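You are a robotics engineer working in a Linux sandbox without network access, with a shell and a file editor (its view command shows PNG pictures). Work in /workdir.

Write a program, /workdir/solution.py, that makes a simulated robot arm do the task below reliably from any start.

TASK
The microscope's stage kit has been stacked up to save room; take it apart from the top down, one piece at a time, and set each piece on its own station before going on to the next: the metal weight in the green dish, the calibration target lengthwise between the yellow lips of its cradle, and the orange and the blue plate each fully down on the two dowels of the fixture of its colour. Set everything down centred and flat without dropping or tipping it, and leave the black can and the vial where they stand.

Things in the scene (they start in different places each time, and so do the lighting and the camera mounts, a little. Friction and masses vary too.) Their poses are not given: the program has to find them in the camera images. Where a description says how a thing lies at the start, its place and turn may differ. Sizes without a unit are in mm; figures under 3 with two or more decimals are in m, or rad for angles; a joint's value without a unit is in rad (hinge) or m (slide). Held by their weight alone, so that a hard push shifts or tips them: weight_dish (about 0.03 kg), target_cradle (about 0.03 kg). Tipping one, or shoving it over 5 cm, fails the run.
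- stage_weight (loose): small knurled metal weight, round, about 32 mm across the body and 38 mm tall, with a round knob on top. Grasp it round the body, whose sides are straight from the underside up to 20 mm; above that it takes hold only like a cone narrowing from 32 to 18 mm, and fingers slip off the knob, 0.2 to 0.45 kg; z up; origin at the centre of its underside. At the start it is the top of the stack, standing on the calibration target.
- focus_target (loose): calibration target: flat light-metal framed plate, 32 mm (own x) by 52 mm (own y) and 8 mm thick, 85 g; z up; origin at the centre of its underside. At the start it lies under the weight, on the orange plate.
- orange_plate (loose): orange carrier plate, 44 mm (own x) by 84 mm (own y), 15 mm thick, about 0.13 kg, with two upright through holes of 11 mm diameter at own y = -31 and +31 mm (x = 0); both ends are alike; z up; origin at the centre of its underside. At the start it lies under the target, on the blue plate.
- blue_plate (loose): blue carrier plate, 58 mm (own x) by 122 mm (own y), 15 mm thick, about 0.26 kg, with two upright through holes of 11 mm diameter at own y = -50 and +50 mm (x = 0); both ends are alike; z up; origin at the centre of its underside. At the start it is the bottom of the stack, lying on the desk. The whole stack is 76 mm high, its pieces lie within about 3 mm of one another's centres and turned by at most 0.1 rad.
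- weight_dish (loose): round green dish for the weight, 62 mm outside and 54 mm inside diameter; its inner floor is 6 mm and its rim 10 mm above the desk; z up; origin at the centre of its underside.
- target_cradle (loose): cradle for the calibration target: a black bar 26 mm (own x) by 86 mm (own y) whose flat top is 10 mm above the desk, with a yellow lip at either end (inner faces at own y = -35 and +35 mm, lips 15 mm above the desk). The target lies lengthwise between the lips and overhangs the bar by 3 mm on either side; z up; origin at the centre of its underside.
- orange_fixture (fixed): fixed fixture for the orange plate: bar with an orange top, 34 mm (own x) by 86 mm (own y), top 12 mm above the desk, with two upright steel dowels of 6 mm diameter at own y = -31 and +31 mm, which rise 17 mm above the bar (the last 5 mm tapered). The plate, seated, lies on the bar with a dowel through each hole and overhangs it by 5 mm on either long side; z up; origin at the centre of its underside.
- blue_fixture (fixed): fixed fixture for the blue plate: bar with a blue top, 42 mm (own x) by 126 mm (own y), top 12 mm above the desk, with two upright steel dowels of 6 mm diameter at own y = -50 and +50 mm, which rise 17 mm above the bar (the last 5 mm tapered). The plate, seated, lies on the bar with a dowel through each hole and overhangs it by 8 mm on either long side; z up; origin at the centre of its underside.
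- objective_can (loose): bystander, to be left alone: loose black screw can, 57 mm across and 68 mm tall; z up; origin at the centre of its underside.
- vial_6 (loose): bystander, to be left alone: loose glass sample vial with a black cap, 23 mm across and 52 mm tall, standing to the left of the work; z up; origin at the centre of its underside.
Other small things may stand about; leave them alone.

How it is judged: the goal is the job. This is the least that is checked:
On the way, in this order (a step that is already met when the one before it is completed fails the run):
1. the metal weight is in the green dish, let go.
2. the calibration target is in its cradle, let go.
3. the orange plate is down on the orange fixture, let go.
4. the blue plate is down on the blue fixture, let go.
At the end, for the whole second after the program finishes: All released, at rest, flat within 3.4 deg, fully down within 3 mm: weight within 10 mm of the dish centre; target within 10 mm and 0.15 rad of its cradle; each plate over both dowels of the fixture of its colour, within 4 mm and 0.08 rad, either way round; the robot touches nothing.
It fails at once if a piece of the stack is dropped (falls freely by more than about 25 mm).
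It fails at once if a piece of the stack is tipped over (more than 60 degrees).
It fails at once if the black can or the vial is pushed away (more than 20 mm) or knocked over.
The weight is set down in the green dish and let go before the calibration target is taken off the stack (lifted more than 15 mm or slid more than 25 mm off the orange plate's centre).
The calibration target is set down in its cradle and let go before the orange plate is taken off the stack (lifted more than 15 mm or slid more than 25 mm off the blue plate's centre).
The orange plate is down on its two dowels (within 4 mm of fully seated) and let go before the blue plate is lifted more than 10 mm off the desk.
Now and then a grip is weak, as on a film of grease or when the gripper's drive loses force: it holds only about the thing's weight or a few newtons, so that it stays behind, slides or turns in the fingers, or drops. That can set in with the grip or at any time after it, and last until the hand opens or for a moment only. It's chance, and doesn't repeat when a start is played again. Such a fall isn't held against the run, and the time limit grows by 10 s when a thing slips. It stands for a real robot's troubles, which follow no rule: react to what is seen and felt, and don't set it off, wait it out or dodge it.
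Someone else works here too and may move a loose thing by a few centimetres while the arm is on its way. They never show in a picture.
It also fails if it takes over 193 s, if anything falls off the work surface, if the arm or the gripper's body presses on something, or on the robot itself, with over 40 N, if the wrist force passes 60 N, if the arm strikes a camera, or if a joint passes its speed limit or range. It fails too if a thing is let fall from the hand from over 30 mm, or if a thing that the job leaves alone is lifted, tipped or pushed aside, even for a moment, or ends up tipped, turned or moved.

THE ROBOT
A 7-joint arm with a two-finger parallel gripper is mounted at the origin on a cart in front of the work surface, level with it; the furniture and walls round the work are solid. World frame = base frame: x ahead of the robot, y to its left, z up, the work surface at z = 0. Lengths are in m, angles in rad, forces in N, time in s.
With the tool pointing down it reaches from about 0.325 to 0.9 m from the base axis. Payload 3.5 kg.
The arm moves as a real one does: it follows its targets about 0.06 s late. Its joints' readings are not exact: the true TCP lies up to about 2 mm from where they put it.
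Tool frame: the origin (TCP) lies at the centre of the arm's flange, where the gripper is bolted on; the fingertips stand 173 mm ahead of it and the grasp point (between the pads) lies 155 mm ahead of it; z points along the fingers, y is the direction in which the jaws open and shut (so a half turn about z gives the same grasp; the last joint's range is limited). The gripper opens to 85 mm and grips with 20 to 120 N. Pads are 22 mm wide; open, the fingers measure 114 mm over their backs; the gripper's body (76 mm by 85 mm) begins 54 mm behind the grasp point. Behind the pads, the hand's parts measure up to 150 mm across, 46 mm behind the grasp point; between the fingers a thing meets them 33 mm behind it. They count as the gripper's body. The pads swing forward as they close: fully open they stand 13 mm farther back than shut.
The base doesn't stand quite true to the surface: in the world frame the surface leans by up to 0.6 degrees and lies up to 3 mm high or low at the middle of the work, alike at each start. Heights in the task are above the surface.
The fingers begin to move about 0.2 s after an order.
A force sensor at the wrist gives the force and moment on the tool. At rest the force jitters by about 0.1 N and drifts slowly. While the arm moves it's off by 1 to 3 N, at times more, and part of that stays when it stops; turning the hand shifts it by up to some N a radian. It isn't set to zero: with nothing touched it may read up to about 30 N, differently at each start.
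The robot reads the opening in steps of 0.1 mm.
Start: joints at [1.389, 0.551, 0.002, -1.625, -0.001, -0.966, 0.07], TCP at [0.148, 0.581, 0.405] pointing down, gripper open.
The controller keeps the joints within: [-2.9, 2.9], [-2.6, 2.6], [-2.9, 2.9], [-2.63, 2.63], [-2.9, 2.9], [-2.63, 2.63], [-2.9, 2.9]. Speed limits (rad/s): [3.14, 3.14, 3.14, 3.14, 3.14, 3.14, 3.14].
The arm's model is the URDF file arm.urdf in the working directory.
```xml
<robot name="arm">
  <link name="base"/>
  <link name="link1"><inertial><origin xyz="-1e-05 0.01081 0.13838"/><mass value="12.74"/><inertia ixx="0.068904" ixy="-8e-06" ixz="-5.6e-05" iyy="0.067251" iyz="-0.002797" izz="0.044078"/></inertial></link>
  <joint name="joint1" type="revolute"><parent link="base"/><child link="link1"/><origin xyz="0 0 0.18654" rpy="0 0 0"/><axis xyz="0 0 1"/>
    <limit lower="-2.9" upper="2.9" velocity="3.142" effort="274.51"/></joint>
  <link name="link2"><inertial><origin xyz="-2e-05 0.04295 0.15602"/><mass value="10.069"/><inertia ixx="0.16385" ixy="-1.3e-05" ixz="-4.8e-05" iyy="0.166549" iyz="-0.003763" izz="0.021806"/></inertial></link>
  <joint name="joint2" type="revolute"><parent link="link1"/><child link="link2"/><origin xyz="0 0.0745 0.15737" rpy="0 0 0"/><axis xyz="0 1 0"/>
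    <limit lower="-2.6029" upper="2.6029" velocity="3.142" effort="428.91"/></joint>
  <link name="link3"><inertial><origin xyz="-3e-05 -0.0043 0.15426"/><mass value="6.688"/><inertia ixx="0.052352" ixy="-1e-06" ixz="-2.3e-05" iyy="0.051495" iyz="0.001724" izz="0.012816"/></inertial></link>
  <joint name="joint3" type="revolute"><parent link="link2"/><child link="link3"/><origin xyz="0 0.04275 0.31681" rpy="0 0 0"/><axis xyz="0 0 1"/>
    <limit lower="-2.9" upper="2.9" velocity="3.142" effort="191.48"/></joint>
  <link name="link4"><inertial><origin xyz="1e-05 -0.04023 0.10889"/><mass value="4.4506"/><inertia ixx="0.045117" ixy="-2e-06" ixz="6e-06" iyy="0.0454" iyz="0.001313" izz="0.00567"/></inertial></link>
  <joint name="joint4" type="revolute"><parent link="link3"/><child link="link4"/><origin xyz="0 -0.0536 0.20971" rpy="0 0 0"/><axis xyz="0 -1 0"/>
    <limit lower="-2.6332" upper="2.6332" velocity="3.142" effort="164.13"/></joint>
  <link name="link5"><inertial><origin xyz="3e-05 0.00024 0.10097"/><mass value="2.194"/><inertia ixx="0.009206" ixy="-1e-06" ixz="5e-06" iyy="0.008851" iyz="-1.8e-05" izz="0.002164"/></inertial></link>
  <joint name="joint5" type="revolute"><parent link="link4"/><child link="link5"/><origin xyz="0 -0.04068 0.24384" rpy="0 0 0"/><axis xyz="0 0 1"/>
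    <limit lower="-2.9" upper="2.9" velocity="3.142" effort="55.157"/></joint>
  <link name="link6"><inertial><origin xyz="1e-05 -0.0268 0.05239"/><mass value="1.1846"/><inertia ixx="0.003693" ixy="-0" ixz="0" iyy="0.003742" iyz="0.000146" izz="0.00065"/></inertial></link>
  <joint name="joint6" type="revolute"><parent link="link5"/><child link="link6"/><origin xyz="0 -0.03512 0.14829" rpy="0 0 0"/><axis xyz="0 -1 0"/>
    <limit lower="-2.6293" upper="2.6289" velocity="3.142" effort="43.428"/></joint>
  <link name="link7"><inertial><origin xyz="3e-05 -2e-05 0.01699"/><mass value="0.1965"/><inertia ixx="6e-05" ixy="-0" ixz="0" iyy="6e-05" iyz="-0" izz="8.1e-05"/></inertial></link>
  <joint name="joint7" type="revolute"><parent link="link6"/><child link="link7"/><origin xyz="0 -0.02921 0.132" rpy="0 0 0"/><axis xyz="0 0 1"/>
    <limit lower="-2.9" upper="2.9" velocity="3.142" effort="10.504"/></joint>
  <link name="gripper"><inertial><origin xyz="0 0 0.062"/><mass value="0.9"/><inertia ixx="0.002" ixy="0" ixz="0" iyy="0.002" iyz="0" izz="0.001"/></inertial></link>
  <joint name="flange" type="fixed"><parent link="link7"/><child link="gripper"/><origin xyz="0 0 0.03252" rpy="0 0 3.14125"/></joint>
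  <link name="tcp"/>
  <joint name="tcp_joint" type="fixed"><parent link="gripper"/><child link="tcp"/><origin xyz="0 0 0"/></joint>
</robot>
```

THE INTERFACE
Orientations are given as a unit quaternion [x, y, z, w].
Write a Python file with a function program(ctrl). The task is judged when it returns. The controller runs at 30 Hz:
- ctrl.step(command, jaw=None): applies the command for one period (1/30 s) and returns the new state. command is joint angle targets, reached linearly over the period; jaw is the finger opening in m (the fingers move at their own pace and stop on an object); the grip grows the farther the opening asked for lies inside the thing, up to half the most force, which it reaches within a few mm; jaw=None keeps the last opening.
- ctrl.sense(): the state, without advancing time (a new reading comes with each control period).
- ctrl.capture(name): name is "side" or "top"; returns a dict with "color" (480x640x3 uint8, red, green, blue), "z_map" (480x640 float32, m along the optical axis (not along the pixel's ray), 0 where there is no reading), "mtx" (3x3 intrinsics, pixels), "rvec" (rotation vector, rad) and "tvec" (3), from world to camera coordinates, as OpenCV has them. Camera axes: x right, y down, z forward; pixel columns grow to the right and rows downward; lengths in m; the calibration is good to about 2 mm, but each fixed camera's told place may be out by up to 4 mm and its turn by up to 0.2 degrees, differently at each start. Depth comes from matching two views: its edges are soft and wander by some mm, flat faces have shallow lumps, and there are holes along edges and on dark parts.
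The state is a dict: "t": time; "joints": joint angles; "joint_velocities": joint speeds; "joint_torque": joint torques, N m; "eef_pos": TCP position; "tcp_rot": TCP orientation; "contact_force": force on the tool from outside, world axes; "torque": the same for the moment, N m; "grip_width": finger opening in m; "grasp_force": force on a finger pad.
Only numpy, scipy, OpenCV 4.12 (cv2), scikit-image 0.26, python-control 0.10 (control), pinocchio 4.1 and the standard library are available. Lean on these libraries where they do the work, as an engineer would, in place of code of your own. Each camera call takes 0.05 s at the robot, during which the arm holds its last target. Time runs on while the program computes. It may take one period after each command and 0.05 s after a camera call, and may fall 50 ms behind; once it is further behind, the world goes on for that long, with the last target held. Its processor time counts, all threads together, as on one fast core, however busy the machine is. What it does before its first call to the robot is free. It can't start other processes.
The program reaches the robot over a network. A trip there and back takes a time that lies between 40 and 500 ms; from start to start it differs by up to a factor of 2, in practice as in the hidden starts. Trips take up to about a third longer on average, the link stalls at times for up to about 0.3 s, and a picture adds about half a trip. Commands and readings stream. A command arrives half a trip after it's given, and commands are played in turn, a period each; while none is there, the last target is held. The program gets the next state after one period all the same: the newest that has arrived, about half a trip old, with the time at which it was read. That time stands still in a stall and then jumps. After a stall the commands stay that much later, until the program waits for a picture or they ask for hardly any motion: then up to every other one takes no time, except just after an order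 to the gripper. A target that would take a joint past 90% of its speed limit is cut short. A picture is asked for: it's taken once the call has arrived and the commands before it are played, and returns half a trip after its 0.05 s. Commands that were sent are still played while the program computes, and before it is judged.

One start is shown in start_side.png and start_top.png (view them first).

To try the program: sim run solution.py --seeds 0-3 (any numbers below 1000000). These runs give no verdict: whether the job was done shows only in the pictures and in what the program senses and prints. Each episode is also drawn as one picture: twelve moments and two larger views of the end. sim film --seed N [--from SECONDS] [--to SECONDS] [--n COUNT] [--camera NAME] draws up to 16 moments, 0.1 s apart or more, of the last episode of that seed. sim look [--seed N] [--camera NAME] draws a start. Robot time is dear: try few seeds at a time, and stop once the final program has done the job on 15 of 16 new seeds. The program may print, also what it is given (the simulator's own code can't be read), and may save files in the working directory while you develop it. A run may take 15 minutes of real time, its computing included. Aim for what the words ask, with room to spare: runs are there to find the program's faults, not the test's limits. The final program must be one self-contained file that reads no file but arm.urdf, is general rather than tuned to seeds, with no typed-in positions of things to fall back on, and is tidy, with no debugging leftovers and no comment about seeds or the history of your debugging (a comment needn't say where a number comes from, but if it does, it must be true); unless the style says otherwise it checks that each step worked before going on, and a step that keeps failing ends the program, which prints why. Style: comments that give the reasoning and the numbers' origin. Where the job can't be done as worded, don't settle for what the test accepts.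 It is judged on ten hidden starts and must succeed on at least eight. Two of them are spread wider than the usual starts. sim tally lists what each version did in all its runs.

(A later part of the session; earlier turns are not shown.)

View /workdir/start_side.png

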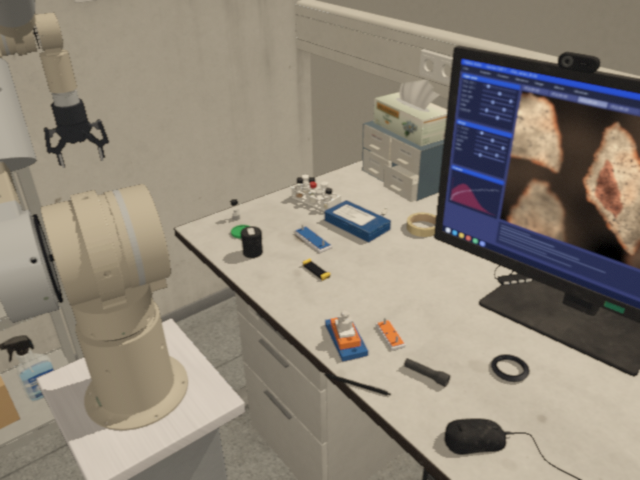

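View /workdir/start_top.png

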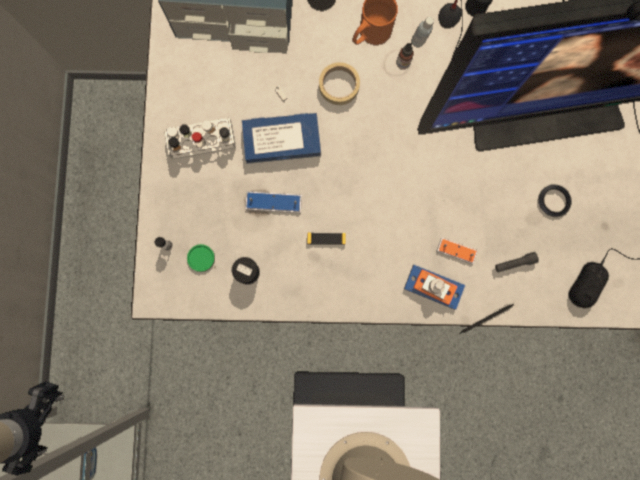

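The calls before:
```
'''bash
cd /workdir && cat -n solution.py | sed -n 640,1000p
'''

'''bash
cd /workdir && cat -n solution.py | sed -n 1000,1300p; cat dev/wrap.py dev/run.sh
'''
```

```text
   640	    size = 2 * round(radius / COARSE.cell) + 1
   641	    return cv2.dilate(heights.astype(np.float32), cv2.getStructuringElement(cv2.MORPH_ELLIPSE, (size, size)))
   642	
   643	
   644	class Terrain:
   645	    """What stands on the desk: low things to pass over, and a wall (the monitor) to go round."""
   646	
   647	    def __init__(self, view):
   648	        relief = np.nan_to_num(view.relief)
   649	        wall = relief > TRAVEL_Z - 10 * MM
   650	        self.to_wall = np.ones(COARSE.shape)
   651	        self.wall_bottom = 0.0
   652	        if wall.any():
   653	            self.to_wall = (ndimage.distance_transform_edt(~wall) - ndimage.distance_transform_edt(wall)) * COARSE.cell
   654	            # The screen hangs clear of the desk; its lowest points show how far.
   655	            points = view.points[wall[COARSE.index(view.points)]]
   656	            self.wall_bottom = np.percentile(points[points[:, 2] > 60 * MM, 2], 1)
   657	        # Under the screen, and in depth's fringe round it, only its foot is left.
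   658	        self.heights = np.where(self.to_wall < 12 * MM, np.minimum(relief, 30 * MM), relief).clip(0)
   659	        rgb = view.plan(0.0)[FINE.index(COARSE.xy)]
   660	        # Things too flat for the depth picture still show as dark or coloured.
   661	        marked = (rgb.max(axis=-1) < 0.42) | (np.ptp(rgb, axis=-1) > 0.3)
   662	        self.off_desk = spread(relief < -30 * MM, 5 * MM) > 0
   663	        self.taken = ndimage.binary_opening(self.heights > 8 * MM) | marked | self.off_desk
   664	
   665	    @property
   666	    def room(self):
   667	        """Distance from each cell to the nearest thing."""
   668	        return ndimage.distance_transform_edt(~self.taken) * COARSE.cell
   669	
   670	    def remove(self, thing, pose, base):
   671	        """Take a piece that is about to be lifted out of the map; depth blurs it by 15 mm."""
   672	        own = COARSE.footprint(thing, pose, 15 * MM)
   673	        self.heights[own] = np.minimum(self.heights[own], base)
   674	        if base == 0:
   675	            self.taken[own] = False
   676	
   677	    def wall_gap(self, spheres):
   678	        """Least distance from the spheres to the wall, beside it or under it."""
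   679	        cells = (spheres[:, :2] - Grid.LOW) / COARSE.cell
   680	        beside = ndimage.map_coordinates(self.to_wall, cells.T, order=1, mode="nearest")
   681	        return np.min(np.maximum(beside, self.wall_bottom - spheres[:, 2]) - spheres[:, 3])
   682	
   683	    def away_from_wall(self, xy):
   684	        slope = np.gradient(ndimage.gaussian_filter(self.to_wall, 2))
   685	        return unit(np.array([axis[COARSE.index(xy)] for axis in slope]) + 1e-9)
   686	
   687	    def crowding(self, skip):
   688	        """A function telling how much room spheres lack beside the low things outside the
   689	        mask `skip`.  Flat things want 3 mm; those that could be tipped want 12 mm."""
   690	        cells = ndimage.binary_opening(self.heights > 8 * MM) & ~skip      # under 8 mm is noise
   691	        xy, heights = COARSE.xy[cells], self.heights[cells]
   692	        wanted = 3 * MM + 9 * MM * ramp(heights, 20 * MM, 45 * MM)
   693	
   694	        def lack(spheres):
   695	            gaps = np.hypot(cdist(spheres[:, :2], xy), np.maximum(spheres[:, 2:3] - heights, 0)) - spheres[:, 3:]
   696	            return np.max(wanted - gaps, initial=0.0)
   697	        return lack
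   698	
   699	    def rise_over(self, path, margin):
   700	        """How far each set of spheres along a path must rise to pass the low things by `margin`."""
   701	        heights = np.where(self.heights < 8 * MM, -1.0, self.heights)
   702	        thin, thick = spread(heights, 14 * MM + margin), spread(heights, 40 * MM + margin)
   703	        cells = COARSE.index(path)
   704	        under = np.where(path[..., 3] < 20 * MM, thin[cells], thick[cells])
   705	        return np.max(under + margin - path[..., 2] + path[..., 3], axis=-1).clip(0)
   706	
   707	    def free_spot(self, near, room):
   708	        """The spot nearest to `near` with `room` all round, or with the most there is."""
   709	        reach = np.linalg.norm(COARSE.xy, axis=-1)
   710	        cost = np.linalg.norm(COARSE.xy - near[:2], axis=-1) + 20 * np.maximum(room - self.room, 0)
   711	        cost[(reach < 0.40) | (reach > 0.72) | (self.to_wall < 0.13)] = np.inf
   712	        return COARSE.xy[np.unravel_index(cost.argmin(), cost.shape)]
   713	
   714	    def route(self, start, goal, radius, floor):
   715	        """Points (x, y, height of the underside) from start to goal for a load of
   716	        this radius.  The route keeps low and over bare desk where it can, so that a
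   717	        piece that slips has a short fall and lands flat, harming nothing."""
   718	        need = np.maximum(spread(self.heights, radius + 15 * MM) + 14 * MM, floor)
   719	        room = self.room
   720	        # Cost per step, in units of a step over open desk.
   721	        cost = (1 + 6 * (1 - ramp(room, radius, radius + 45 * MM)) + 10 * (room < radius / 2) + 400 * (need - floor)
   722	                + 100 * spread(self.off_desk, 30 * MM) + 200 * (1 - ramp(self.to_wall, 0.0, 0.13)))
   723	        cost[np.linalg.norm(COARSE.xy, axis=-1) < 0.35] += 1000
   724	        cells, _ = route_through_array(cost, COARSE.index(start), COARSE.index(goal))
   725	        line = np.vstack([start[:2], COARSE.xy[tuple(np.transpose(cells))], goal[:2]])
   726	        line = ndimage.gaussian_filter1d(line, 4, axis=0, mode="nearest")
   727	        line = np.vstack([start[:2], line[::3], goal[:2]])
   728	        return np.c_[line, need[COARSE.index(line)]]
   729	
   730	
   731	# ---------------------------------------------------------------- one piece
   732	
   733	@dataclass(frozen=True)
   734	class Grip:
   735	    """How a piece is held: how far from its middle, and with the hand leaning how much."""
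   736	    move: Move
   737	    shift: float
   738	    lean: float
   739	    high: float = 0.0     # by how much something kept the fingers from going all the way down
   740	
   741	    @property
   742	    def offset(self):
   743	        """The hand's pose from the piece's underside: along the piece, and up.  The pads
   744	        are 22 mm wide; leaning, their lower corner is what holds and what must stay clear."""
   745	        ahead = pad_retreat(self.move.piece.width)
   746	        return (self.shift - (8 * MM + ahead) * np.sin(self.lean),
   747	                self.move.tips + self.high + 11 * MM * abs(np.sin(self.lean)) - ahead * np.cos(self.lean))
   748	
   749	    def hand(self, xy, z, yaw):
   750	        along, up = self.offset
   751	        return np.r_[xy[:2] + along * rot2(yaw)[:, 0], z + up, yaw, self.lean]
   752	
   753	    def piece(self, hand):
   754	        along, up = self.offset
   755	        return np.r_[hand[:2] - along * rot2(hand[3])[:, 0], hand[2] - up]
   756	
   757	
   758	class Transfer:
   759	    """One attempt at taking a piece to its station."""
   760	
   761	    def __init__(self, job, move, pose, base, station, layers, by_feel):
   762	        self.job, self.arm, self.move, self.piece = job, job.arm, move, move.piece
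   763	        self.pose, self.base, self.station = pose, base, station
   764	        self.by_feel = by_feel      # for a piece that may lie close to something else
   765	        self.blocked = False        # set when the fingers find no room beside it
   766	        self.alarmed = False        # set when the side camera says that things have been moved
   767	        self.opening = self.piece.width + (22 if self.piece.round else 12 if by_feel else 16) * MM
   768	        self.released = self.piece.width + 10 * MM
   769	        self.hover = 48 * MM if self.piece is WEIGHT else 33 * MM   # rise that takes the tips well over it
   770	        self.terrain = Terrain(job.top)
   771	        self.terrain.remove(self.piece, pose, base)
   772	        # What the piece lies on is meant to be close to the fingers; all else is in the way.
   773	        own = COARSE.footprint(self.piece, pose, 8 * MM)
   774	        for thing, where, height in layers + [(move.station, station, move.seat)]:
   775	            if 0 < height <= base:
   776	                own |= COARSE.footprint(thing, where, 15 * MM)
   777	        self.crowding_at_piece = self.terrain.crowding(own)
   778	        self.crowding_at_station = self.terrain.crowding(own | COARSE.footprint(move.station, station, 15 * MM))
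   779	        self.grip, self.pick_yaw, self.place_yaw = self.choose_grip()
   780	
   781	    # -- planning
   782	
   783	    def turns(self, grip, pose, z, opening, crowding):
   784	        """(cost, yaw, gap to the wall) of each way round that the hand can stand at a place.
   785	        The cost is in mm of missing room, plus a little for what is merely less handy."""
   786	        bearing = np.arctan2(pose[1], pose[0])
   787	        yaws = bearing + np.arange(12) * np.pi / 6 if self.piece.round else pose[2] + np.array([0, np.pi])
   788	        options = []
   789	        for yaw in bearing + (yaws - bearing + np.pi) % (2 * np.pi) - np.pi:
   790	            try:
   791	                joints = self.arm.joints_for(at_height(grip.hand(pose, z, yaw), TRAVEL_Z))
   792	                low, high = (self.arm.spheres(grip.hand(pose, z + up, yaw), opening) for up in (0, self.hover))
   793	            except Failure:
   794	                continue
   795	            if abs(joints[6]) < 2.5:
   796	                gap = min(self.terrain.wall_gap(low), self.terrain.wall_gap(high))
   797	                cost = 3 * max(10 - gap / MM, 0) + 1.5 * crowding(low) / MM
   798	                options.append((cost + 0.1 * abs(joints[6]) + 3 * max(-grip.lean * np.sin(yaw), 0), yaw, gap))
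   799	        return options
   800	
   801	    def choose_grip(self):
   802	        """The middle of the piece with an upright hand, unless that lacks room at either
   803	        end of the way; then the least shift and lean that make room."""
   804	        piece, move = self.piece, self.move
   805	        shifts = [0.0] if piece.round else np.linspace(-1, 1, 7) * (piece.length / 2 - 14 * MM)
   806	        leans = np.radians(np.arange(-30, 31, 10) if piece.round else [-55, -45, -30, -15, 0, 15, 30, 45, 55])
   807	        grips = sorted(((8 * abs(lean) + 0.1 * abs(shift) / MM, Grip(move, shift, lean))
   808	                        for shift in shifts for lean in leans), key=lambda entry: entry[0])
   809	        best = (np.inf, None, None, None, -np.inf)
   810	        for price, grip in grips:
   811	            if price >= best[0]:
   812	                break
   813	            ends = self.turns(grip, self.station, move.seat, self.released, self.crowding_at_station)
   814	            for cost, yaw, gap in self.turns(grip, self.pose, self.base, self.opening, self.crowding_at_piece):
   815	                for end_cost, end_yaw, end_gap in ends:
   816	                    total = price + cost + end_cost + 0.3 * abs(end_yaw - yaw)
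   817	                    if total < best[0]:
   818	                        best = (total, grip, yaw, end_yaw, min(gap, end_gap))
   819	        if best[4] < -5 * MM:       # the map is only good to one cell
   820	            raise Failure(f"there is no room for the hand to take the {piece.name} to its station")
   821	        return best[1:4]
   822	
   823	    def standoff(self, hand):
   824	        """The hand's pose, moved out from the wall until it is free to rise and stand upright."""
   825	        step = np.r_[15 * MM * self.terrain.away_from_wall(hand), 0, 0, 0]
   826	        for k in range(12):
   827	            high = at_height(hand + k * step, TRAVEL_Z)
   828	            upright = np.r_[high[:4], 0.0]
   829	            if min(self.terrain.wall_gap(self.arm.spheres(p, self.opening)) for p in (high, upright)) > 25 * MM:
   830	                break
   831	        return hand + k * step
   832	
   833	    def cleared(self, poses):
   834	        """A path of hand poses, raised where the hand would come within 12 mm of a low thing."""
   835	        poses = np.array(poses)
   836	        spheres = np.array([self.arm.spheres(p, max(self.arm.jaw, self.piece.width)) for p in poses])
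   837	        z = ndimage.maximum_filter1d(poses[:, 2] + self.terrain.rise_over(spheres, 12 * MM), 3)
   838	        spheres[..., 2] += (z - poses[:, 2])[:, None]
   839	        poses[:, 2] = z
   840	        if self.terrain.wall_gap(np.vstack(spheres)) < -8 * MM:
   841	            raise Retry("the way is blocked")
   842	        return poses
   843	
   844	    # -- moving
   845	
   846	    def approach(self, hand):
   847	        """Bring the empty hand to a pose; near the wall it comes in sideways and slowly."""
   848	        outside = self.standoff(hand)
   849	        if distance(outside, hand) == 0:
   850	            self.arm.travel(hand)
   851	            return
   852	        path = self.cleared(np.linspace(outside, hand, 6))
   853	        self.arm.travel(path[0])
   854	        self.arm.move(np.vstack([path[1:], hand]), 0.1)
   855	
   856	    def back_off(self):
   857	        """Where the wall is near, go out sideways, far enough for the hand to rise."""
   858	        hand = self.arm.pose
   859	        outside = self.standoff(hand)
   860	        if distance(outside, hand) > 0:
   861	            self.arm.move(self.cleared(np.linspace(hand, outside, 6)), 0.1)
   862	
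   863	    def pick(self, watch):
   864	        arm, piece = self.arm, self.piece
   865	        goal = self.grip.hand(self.pose, self.base, self.pick_yaw)
   866	        arm.jaw = self.opening
   867	        self.approach(at_height(goal, goal[2] + self.hover))
   868	        if watch:
   869	            side = self.job.picture("side")
   870	            self.alarmed = side.shows_move(self.job.side, ("blue", "warm", "green"), side.region(self.pose, 0.1, 30 * MM))
   871	            if self.alarmed:
   872	                raise Retry("things have been moved")
   873	        if self.by_feel:
   874	            overlap = piece.top - self.move.tips
   875	            arm.descend(goal[2] + overlap + 3 * MM)
   876	            if arm.press(goal[2], arm.tare()) is not None:
   877	                swing = pad_retreat(self.opening) - pad_retreat(piece.width)    # the pads go down as they close
   878	                self.grip = replace(self.grip, high=arm.pose[2] + swing + 0.3 * MM - goal[2])
   879	                if self.grip.high > overlap - (5 if piece.round else 1.5) * MM:
   880	                    self.blocked = True
   881	                    raise Retry("the fingers met something on the way down")
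   882	                arm.move_z(goal[2] + self.grip.high, 0.02)
   883	        else:
   884	            arm.descend(goal[2])
   885	            arm.settle()
   886	        # Asking for 7 mm less gives the full 60 N, at which the opening reads 2 to 3 mm under size.
   887	        width = arm.set_jaw(piece.width - 7 * MM)
   888	        if abs(width + 2 * MM - piece.width) > 3 * MM:
   889	            raise Retry(f"the fingers closed to {width / MM:.0f} mm")
   890	        arm.held = width
   891	
   892	    def lift(self):
   893	        """Rise until the pads would be off a piece that stayed behind, and let the
   894	        readings catch up, so that such a piece is not dragged off the stack."""
   895	        self.arm.move_z(self.arm.pose[2] + self.piece.top - self.move.tips + 7 * MM, 0.06)
   896	        self.arm.settle()
   897	
   898	    def carry(self, goal, yaw):
   899	        """Take the piece to above `goal`; the weight slowly, since it topples easily if it falls."""
   900	        arm = self.arm
   901	        start = arm.pose
   902	        route = self.terrain.route(self.grip.piece(start), goal, reach_of(self.piece), self.move.carry)
   903	        # Turn on the part of the way that is far from the wall.
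   904	        turned = np.cumsum(np.r_[0, ramp(self.terrain.to_wall[COARSE.index(route[1:])], 0.09, 0.2) + 1e-3])
   905	        yaws = start[3] + (yaw - start[3]) * turned / turned[-1]
   906	        path = self.cleared([self.grip.hand(point, point[2], turn) for point, turn in zip(route, yaws)])
   907	        if path[0, 2] > start[2] + 2 * MM:
   908	            arm.move_z(path[0, 2], 0.08)
   909	        arm.move(path[1:], 0.13 if self.piece is WEIGHT else 0.2, 0.5, turn_rate=1.0)
   910	
   911	    def follow_station(self):
   912	        """Having arrived over a loose station, go after it if it has been moved.  The
   913	        arm hides it from the top camera now, so this is the side camera's work."""
   914	        arm, thing, before = self.arm, self.move.station, self.job.side
   915	        for _ in range(3):
   916	            side = self.job.picture("side")
   917	            # Colour that the piece itself had hidden is no sign of a move.
   918	            hidden = side.region(self.pose, self.piece.length / 2 + 8 * MM, 40 * MM)
   919	            region = side.region(self.station, 0.1, 15 * MM) & ~hidden
   920	            if not side.shows_move(before, ["green" if thing is DISH else "warm"], region):
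   921	                return
   922	            self.back_off()
   923	            arm.move_z(TRAVEL_Z, 0.15)      # get the piece out of the line of sight
   924	            before = self.job.picture("side")
   925	            try:
   926	                found = before.find(thing, least=0.6)
   927	            except Failure:
   928	                break
   929	            turns = self.turns(self.grip, found, self.move.seat, self.released, self.crowding_at_station)
   930	            options = [(cost + 0.3 * abs(yaw - arm.pose[3]), yaw) for cost, yaw, gap in turns if gap > 0]
   931	            shift = distance(found, self.station)
   932	            if shift > 0.12 or not options:     # things are moved by a few cm: farther off it is something else
   933	                break
   934	            self.job.log(f"the {thing.name} has been moved by {shift / MM:.0f} mm")
   935	            self.station, self.place_yaw = found, min(options)[1]
   936	            low = at_height(arm.pose, self.move.carry + self.grip.offset[1])
   937	            arm.move(self.cleared([low]), 0.15)
   938	            self.carry(self.station, self.place_yaw)
   939	            if shift < 4 * MM:      # no more than this camera's error: a false alarm
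   940	                return
   941	        raise Retry(f"the {thing.name} has been moved out of sight or reach")
   942	
   943	    def seat(self):
   944	        """Lower the piece until it rests on its station.  A plate that stops on a
   945	        dowel is shifted the way the taper pushes it or, failing that, tried on a ring
   946	        of 3 mm, a little more than the holes' play."""
   947	        arm, move = self.arm, self.move
   948	        seat = move.seat + self.grip.offset[1]
   949	        if arm.pose[2] > seat + move.feel + 3 * MM:
   950	            arm.move_z(seat + move.feel, 0.08)
   951	        zero, centre = arm.tare(), arm.pose[:2]
   952	        ring = [centre + 3 * MM * rot2(arm.pose[3] + k * np.pi / 3)[:, 0] for k in (0, 3, 1, 4, 2, 5)]
   953	        for _ in range(10):
   954	            force = arm.press(seat - 4 * MM, zero)
   955	            short = arm.pose[2] - seat
   956	            if force is None or move.station not in self.job.fixtures or not arm.holding:
   957	                return      # the next look tells how it lies
   958	            pushed = np.linalg.norm(force[:2]) > max(3.0, 0.4 * force[2])
   959	            # Below the tapers (12 mm) only the bar can stop it: it has slid in the fingers.
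   960	            if short < 2 * MM or (short < 10 * MM and not pushed):
   961	                return
   962	            if not pushed and not ring:
   963	                break
   964	            pose = at_height(arm.pose, arm.pose[2] + 1.5 * MM)
   965	            aside = pose[:2] + 1.2 * MM * unit(force[:2]) if pushed else ring.pop(0)
   966	            arm.move(np.array([pose, np.r_[aside, pose[2:]]]), 0.02, 0.2)
   967	            arm.wait(0.4)       # until the readings show the load gone
   968	        raise Retry(f"it stops {short / MM:.0f} mm short of its seat")
   969	
   970	    def set_aside(self):
   971	        """Put a doubtfully held piece down, to be gripped afresh: back where it came
   972	        from if it is still over that place, else on the nearest bare desk."""
   973	        arm, level = self.arm, self.base
   974	        arm.held = None
   975	        here = self.grip.piece(arm.pose)
   976	        if distance(here, self.pose) > 4 * MM:
   977	            level, spot = 0.0, self.terrain.free_spot(here, reach_of(self.piece) + 10 * MM)
   978	            if distance(here, spot) > COARSE.cell:
   979	                self.carry(spot, arm.pose[3])
   980	        level += self.grip.offset[1]
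   981	        if arm.holding and arm.pose[2] > level + 20 * MM:
   982	            arm.move_z(level + 16 * MM, 0.08)
   983	        if arm.holding:
   984	            arm.press(level - 2 * MM, arm.tare())
   985	
   986	    def deliver(self):
   987	        arm = self.arm
   988	        self.lift()
   989	        try:
   990	            self.carry(self.station, self.place_yaw)
   991	            if self.move.station not in self.job.fixtures:
   992	                self.follow_station()
   993	            self.seat()
   994	        except Slip as slip:
   995	            # With the piece still in hand and all but there, its station is the nearest place for it.
   996	            left = distance(self.grip.piece(arm.pose), self.station)
   997	            if not arm.holding or left > 30 * MM:
   998	                raise
   999	            self.job.log(f"{self.piece.name}: {slip} over its station")
  1000	            if left > 0.2 * MM and self.grip.piece(arm.pose)[2] > self.move.carry - 1 * MM:
```

```text
  1000	            if left > 0.2 * MM and self.grip.piece(arm.pose)[2] > self.move.carry - 1 * MM:
  1001	                self.carry(self.station, self.place_yaw)
  1002	            self.seat()
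  1003	
  1004	    def run(self, watch):
  1005	        """However it goes, this ends with the hand empty and free to rise.  With
  1006	        `watch`, a last picture checks that the piece is still where it was seen."""
  1007	        arm, gripped = self.arm, False
  1008	        try:
  1009	            self.pick(watch)
  1010	            gripped = True
  1011	            self.deliver()
  1012	        except (Slip, Retry) as trouble:
  1013	            self.job.log(f"{self.piece.name}: {trouble}")
  1014	            if gripped and arm.holding:
  1015	                self.set_aside()
  1016	        arm.set_jaw(max(arm.jaw, self.released))
  1017	        if distance(self.standoff(arm.pose), arm.pose) > 0:
  1018	            level = self.move.seat if distance(arm.pose, self.station) < distance(arm.pose, self.pose) else self.base
  1019	            arm.move_z(max(arm.pose[2], level + self.grip.offset[1] + self.hover), 0.1)
  1020	            self.back_off()
  1021	
  1022	
  1023	# ---------------------------------------------------------------- the job
  1024	
  1025	class Job:
  1026	    """Calibration, seeing where things are, and the order of the work."""
  1027	
  1028	    def __init__(self, ctrl, model):
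  1029	        self.ctrl, self.arm = ctrl, Arm(ctrl, model)
  1030	        top, side = ctrl.capture("top"), ctrl.capture("side")
  1031	        self.cameras = {"top": Camera(top), "side": Camera(side)}
  1032	        self.first = self.top = View(self.cameras["top"], top)
  1033	        self.side = View(self.cameras["side"], side)
  1034	        # Each camera may be turned by 0.2 degrees: average their idea of the desk.
  1035	        self.arm.desk = plane_frame((self.cameras["top"].plane + self.cameras["side"].plane) / 2)
  1036	        self.park = self.arm.pose       # at the start the arm hides nothing
  1037	        self.fixtures = {}
  1038	        self.placed = {}                # piece: its pose on its station
  1039	
  1040	    def log(self, text):
  1041	        print(f"{self.arm.state['t']:6.1f} s  {text}")
  1042	
  1043	    def picture(self, name):
  1044	        frame = self.ctrl.capture(name)
  1045	        self.arm.state = self.ctrl.sense()
  1046	        return View(self.cameras[name], frame)
  1047	
  1048	    def look(self):
  1049	        """Clear the view and take new pictures."""
  1050	        self.arm.travel(self.park)
  1051	        self.top, self.side = self.picture("top"), self.picture("side")
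  1052	
  1053	    # -- calibration
  1054	
  1055	    def sight_hand(self):
  1056	        """Show the hand to the top camera at three places across the arm's range,
  1057	        leaning to one side and then to the other, which gives two directions at
  1058	        each.  Returns (point, jaw axis, pixel at which it appeared), in the base frame."""
  1059	        arm, camera = self.arm, self.cameras["top"]
  1060	        arm.jaw = 50 * MM
  1061	        places = [(0.62, 0.64), (0.22, 0.60), (-0.2, 0.58)]      # bearing, reach
  1062	        sightings = []
  1063	        for lean, tour in ((-1, places), (1, places[::-1])):
  1064	            for i, (bearing, reach) in enumerate(tour):
  1065	                point = np.array([reach * np.cos(bearing), reach * np.sin(bearing), TRAVEL_Z + 10 * MM])
  1066	                sight = unit(camera.eye - point)
  1067	                jaw = unit(np.cross(sight, [np.cos(bearing + 0.9 * lean), np.sin(bearing + 0.9 * lean), 0]))
  1068	                fingers = unit(np.cross(jaw, sight) - sight)    # 45 degrees off the line of sight
  1069	                frame = pin.SE3(np.column_stack([np.cross(jaw, fingers), jaw, fingers]), point)
  1070	                # Joint 3 swings the bulky elbow out of the line of sight.
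  1071	                guess = np.array([bearing - 0.5 * lean, 0.7, 0.1 + 0.3 * lean, -2.0, 1.5 * lean, -0.7, 0])
  1072	                q = arm.inverse(frame, guess, 2)
  1073	                # Change sides by way of a raised, upright hand, lest the fingers dip.
  1074	                upright = [arm.joints_for(np.r_[point[:2], 0.2, bearing, 0])] if i == 0 and sightings else []
  1075	                arm.follow(upright + [q], 0.7)
  1076	                arm.wait(0.2)
  1077	                view = self.picture("top")
  1078	                hand = arm.forward(np.array(arm.state["joints"]))
  1079	                offset, mismatch = hand_offset(view, self.first, hand)
  1080	                if mismatch < 0.2:
  1081	                    middle, axis = hand.translation - 35 * MM * hand.rotation[:, 2], hand.rotation[:, 1]
  1082	                    pixel = project(camera.pose, camera.mtx, middle + offset * axis)
  1083	                    sightings.append((arm.desk.act(middle), arm.desk.rotation @ axis, pixel))
  1084	        if len(sightings) < 4:
  1085	            raise Failure("the top camera does not see the hand well enough to be calibrated")
  1086	        arm.jaw = 0.0
  1087	        arm.follow([arm.joints_for(np.r_[point[:2], 0.2, bearing + 0.5, 0])], 0.7)
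  1088	        return sightings
  1089	
  1090	    def touch_desk(self, near):
  1091	        """Feel the desk with shut fingers and set the desk frame's height by it."""
  1092	        arm = self.arm
  1093	        spot = Terrain(self.top).free_spot(near, 80 * MM)
  1094	        arm.travel(np.r_[spot, TRAVEL_Z, np.arctan2(spot[1], spot[0]), 0])
  1095	        arm.move_z(10 * MM, 0.2)    # the cameras' heights may be several mm out
  1096	        if arm.press(-15 * MM, arm.tare()) is None:
  1097	            raise Failure("the desk was not felt where the cameras show it")
  1098	        arm.desk = arm.desk * pin.SE3(np.eye(3), np.array([0, 0, arm.sensed[2]]))
  1099	        arm.move_z(30 * MM, 0.15)
  1100	        return spot
  1101	
  1102	    def calibrate(self):
  1103	        """The told camera pose and the arm may disagree by 10 mm, and a hole leaves
  1104	        its dowel 2.5 mm: fit a correction to the camera's pose."""
  1105	        camera = self.cameras["top"]
  1106	        sightings = self.sight_hand()
  1107	        self.look()
  1108	        spot = self.touch_desk(self.top.find(ORANGE, 15 * MM, cover=TARGET))
  1109	        desk = self.arm.desk
  1110	        seen_desk = camera.told.act(np.r_[spot, camera.plane @ np.r_[spot, 1]])
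  1111	
  1112	        def corrected(d):
  1113	            return pin.SE3(pin.exp3(d[3:]), d[:3]) * camera.told
  1114	
  1115	        def misses(d):
  1116	            for point, axis, pixel in sightings:
  1117	                here, beside = project(corrected(d), camera.mtx, np.array([point, point + MM * axis]))
  1118	                yield (pixel - here) @ (beside - here) / np.sum((beside - here) ** 2)
  1119	
  1120	        def residuals(d):
  1121	            # Each term over its likely error: hand 0.5 mm, depth 2 mm, told pose 3 mm and 2 mrad.
  1122	            height = desk.actInv(corrected(d).actInv(seen_desk))[2]
  1123	            return np.r_[np.array(list(misses(d))) / 0.5, height / (2 * MM), d[:3] / (3 * MM), d[3:] / 2e-3]
  1124	
  1125	        fit = optimize.least_squares(residuals, np.zeros(6), x_scale=1e-3, loss="soft_l1", f_scale=2.0)
  1126	        camera.pose = corrected(fit.x) * desk
  1127	        miss = np.median(np.abs(list(misses(fit.x))))
  1128	        if miss > 1.5:
  1129	            raise Failure(f"camera and arm still disagree by {miss:.1f} mm")
  1130	        self.log(f"camera fitted to the hand within {miss:.1f} mm")
  1131	        self.first = self.top = View(camera, self.top.frame)
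  1132	        for fixture in (ORANGE_FIXTURE, BLUE_FIXTURE):
  1133	            self.fixtures[fixture] = self.first.find(fixture)
  1134	        self.align_side()
  1135	
  1136	    def align_side(self):
  1137	        """Shift the side camera until it has the stations where the top camera has them."""
  1138	        shifts = []
  1139	        for station in (ORANGE_FIXTURE, BLUE_FIXTURE, DISH, CRADLE):
  1140	            try:
  1141	                shifts.append((self.side.find(station) - self.first.find(station))[:2])
  1142	            except Failure:     # hidden behind the can
  1143	                continue
  1144	        shifts = [shift for shift in shifts if np.linalg.norm(shift) < 25 * MM]
  1145	        if shifts:
  1146	            camera = self.cameras["side"]
  1147	            camera.pose = camera.pose * pin.SE3(np.eye(3), np.r_[np.median(shifts, axis=0), 0.0])
  1148	
  1149	    # -- seeing where things are
  1150	
  1151	    def station_of(self, move):
  1152	        if move.station in self.fixtures:
  1153	            return self.fixtures[move.station]
  1154	        return self.top.find(move.station, cover=move.piece)
  1155	
  1156	    def stack_under(self, move):
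  1157	        """(thing, pose, height of its top) of the pieces whose turn is yet to come, from the bottom."""
  1158	        if move.piece is BLUE or move.piece in self.placed:
  1159	            return []
  1160	        # A half-hidden plate could be taken for its fixture.
  1161	        elsewhere = ~np.any([FINE.footprint(*fixture) for fixture in self.fixtures.items()], axis=0)
  1162	        if move.piece is ORANGE:
  1163	            return [(BLUE, self.top.find(BLUE, cover=TARGET, allowed=elsewhere), 15 * MM)]
  1164	        orange = self.top.find(ORANGE, 15 * MM, cover=TARGET, allowed=elsewhere)
  1165	        layers = [(BLUE, orange, 15 * MM), (ORANGE, orange, 30 * MM)]      # the two lie within 3 mm
  1166	        if move.piece is WEIGHT:
  1167	            layers.append((TARGET, self.top.refine(TARGET, orange, 30 * MM)[0], 38 * MM))
  1168	        return layers
  1169	
  1170	    def locate(self, move, station, layers):
  1171	        """A piece's pose and the height of its underside, wherever it has got to."""
  1172	        top, piece = self.top, move.piece
  1173	        if piece.colour == "metal":
  1174	            nowhere = np.zeros(FINE.shape, bool)
  1175	            stack = FINE.footprint(BLUE, layers[0][1], 5 * MM) if layers else nowhere
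  1176	            other = TARGET if piece is WEIGHT else WEIGHT
  1177	            avoid = FINE.footprint(other, self.placed[other], 12 * MM) if other in self.placed else nowhere
  1178	            pose = top.find_metal(piece, self.first, stack, avoid)
  1179	        else:
  1180	            # A plate scores about 0.9, its bare fixture 0.65.
  1181	            pose = top.find(piece, move.level, least=0.7)
  1182	        # Known heights are better than depth, which only says when none of them fits.
  1183	        base = 0.0
  1184	        for thing, where, height in layers + [(move.station, station, move.seat)]:
  1185	            if inside(thing, (pose[:2] - where[:2]) @ rot2(where[2])):
  1186	                base = height
  1187	        seen = top.face_height(piece, pose) - (WEIGHT_IN_DEPTH if piece is WEIGHT else piece.top)
  1188	        if abs(seen - base) > (11 if piece is WEIGHT else 8) * MM:
  1189	            base = max(seen, 0.0)
  1190	        if piece is WEIGHT and base == move.level:
  1191	            # On the target the weight has no edge to fit.  Depth has it to about 5 mm,
  1192	            # so the target's middle, if it agrees, counts for more.
  1193	            middle = layers[-1][1]
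  1194	            return (0.7 * middle + 0.3 * pose if distance(pose, middle) < 9 * MM else pose), base
  1195	        # Depth may put the weight too far out for the fit to catch its edge: try the dish's middle too.
  1196	        starts = [pose, station] if piece is WEIGHT and base == move.seat else [pose]
  1197	        fitted, misfit = min((top.refine(piece, start, base) for start in starts), key=lambda fit: fit[1])
  1198	        # Upright, the weight fits its circle to 0.35 mm; on its side it is lower and fits to 0.9 mm.
  1199	        if piece is WEIGHT and misfit > 0.65 * MM:
  1200	            if base == move.seat and distance(pose, station) < 20 * MM and seen < base - 2 * MM:
  1201	                raise Failure("the weight seems to lie on its side in the dish")
  1202	            return pose, base
  1203	        return fitted, base
  1204	
  1205	    def is_placed(self, move, pose, base, station):
  1206	        """At its seat's height, and off by less than the tolerance all along its length?"""
  1207	        turn = 0.0 if move.piece.round else half_turn(pose[2] - station[2])
  1208	        ends = np.outer([-1, 1], rot2(station[2])[:, 1]) * turn * 0.4 * move.piece.length
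  1209	        off = np.linalg.norm(pose[:2] - station[:2] + ends, axis=1).max()
  1210	        slack = 1.2 if move.piece in self.placed else 1.0      # noise must not undo an earlier verdict
  1211	        return base == move.seat and off < slack * move.tolerance and abs(turn) < slack * 0.09
  1212	
  1213	    # -- the work
  1214	
  1215	    def place(self, move):
  1216	        """Work at a piece until the top camera shows it on its station."""
  1217	        blocked, last = False, None
  1218	        for attempt in range(ATTEMPTS + 1):
  1219	            station, layers = self.station_of(move), self.stack_under(move)
  1220	            pose, base = self.locate(move, station, layers)
  1221	            if self.is_placed(move, pose, base, station):
  1222	                self.log(f"the {move.piece.name} is in place, {distance(pose, station) / MM:.1f} mm off centre")
  1223	                self.placed[move.piece] = pose
  1224	                return
  1225	            if attempt == ATTEMPTS:
  1226	                break
  1227	            if blocked and move.piece is TARGET:
  1228	                # It alone is short enough to be taken by its ends, to where there is room.
  1229	                endwise = replace(move, piece=replace(TARGET, length=TARGET.width, width=TARGET.length), seat=0.0)
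  1230	                pose[2] += np.pi / 2
  1231	                spot = np.r_[Terrain(self.top).free_spot(pose, 60 * MM), pose[2]]
  1232	                transfer = Transfer(self, endwise, pose, base, spot, layers, by_feel=True)
  1233	            else:
  1234	                as_stacked = attempt == 0 and base == move.level and move.piece not in self.placed
  1235	                transfer = Transfer(self, move, pose, base, station, layers, by_feel=not as_stacked)
  1236	            # If the side camera gave alarm and the piece had not moved, it would only do so again.
  1237	            transfer.run(watch=not (last and last.alarmed and distance(last.pose, pose) < 2 * MM))
  1238	            blocked, last = transfer.blocked and not blocked, transfer
  1239	            self.look()
  1240	        raise Failure(f"the {move.piece.name} is not in place after {ATTEMPTS} attempts")
  1241	
  1242	    def run(self):
  1243	        self.calibrate()
  1244	        # The second round checks that later work has disturbed nothing.
  1245	        for move in MOVES + MOVES[:-1]:
  1246	            self.place(move)
  1247	        self.log("done")
  1248	
  1249	
  1250	def program(ctrl):
  1251	    model = pin.buildModelFromUrdf("arm.urdf")
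  1252	    cv2.setNumThreads(1)
  1253	    try:
  1254	        Job(ctrl, model).run()
  1255	    except (Failure, Retry) as reason:
  1256	        print(f"stopped: {reason}")

# ---- recording wrapper (development only)
_program = program
def program(ctrl):
    import pickle, os
    rec={'steps':[],'pics':[],'job':None}
    class C:
        def step(s,q,jaw=None):
            st=ctrl.step(q,jaw);rec['steps'].append((np.array(q),jaw,st));return st
        def sense(s): return ctrl.sense()
        def capture(s,n):
            f=ctrl.capture(n);rec['pics'].append((n,f,ctrl.sense()));return f
    _cal=Job.calibrate
    def cal(self):
        _cal(self);rec['job']=(self.cameras['top'].pose.homogeneous,self.arm.desk.homogeneous)
    Job.calibrate=cal
    try: _program(C())
    finally:
        Job.calibrate=_cal
        k=int(rec['pics'][0][1]['tvec'][0]*1e9)%9000+1000;P=rec['pics'];rec['pics']=P[:24];pickle.dump(rec,open(f'data/r{k}.pkl','wb'));pickle.dump(P[24:50],open(f'data/x{k}.pkl','wb'));print('record',k)
#!/bin/bash
cd /workdir; cat solution.py $2 dev/wrap.py > dev/cur.py; sim run dev/cur.py --seeds $1
```

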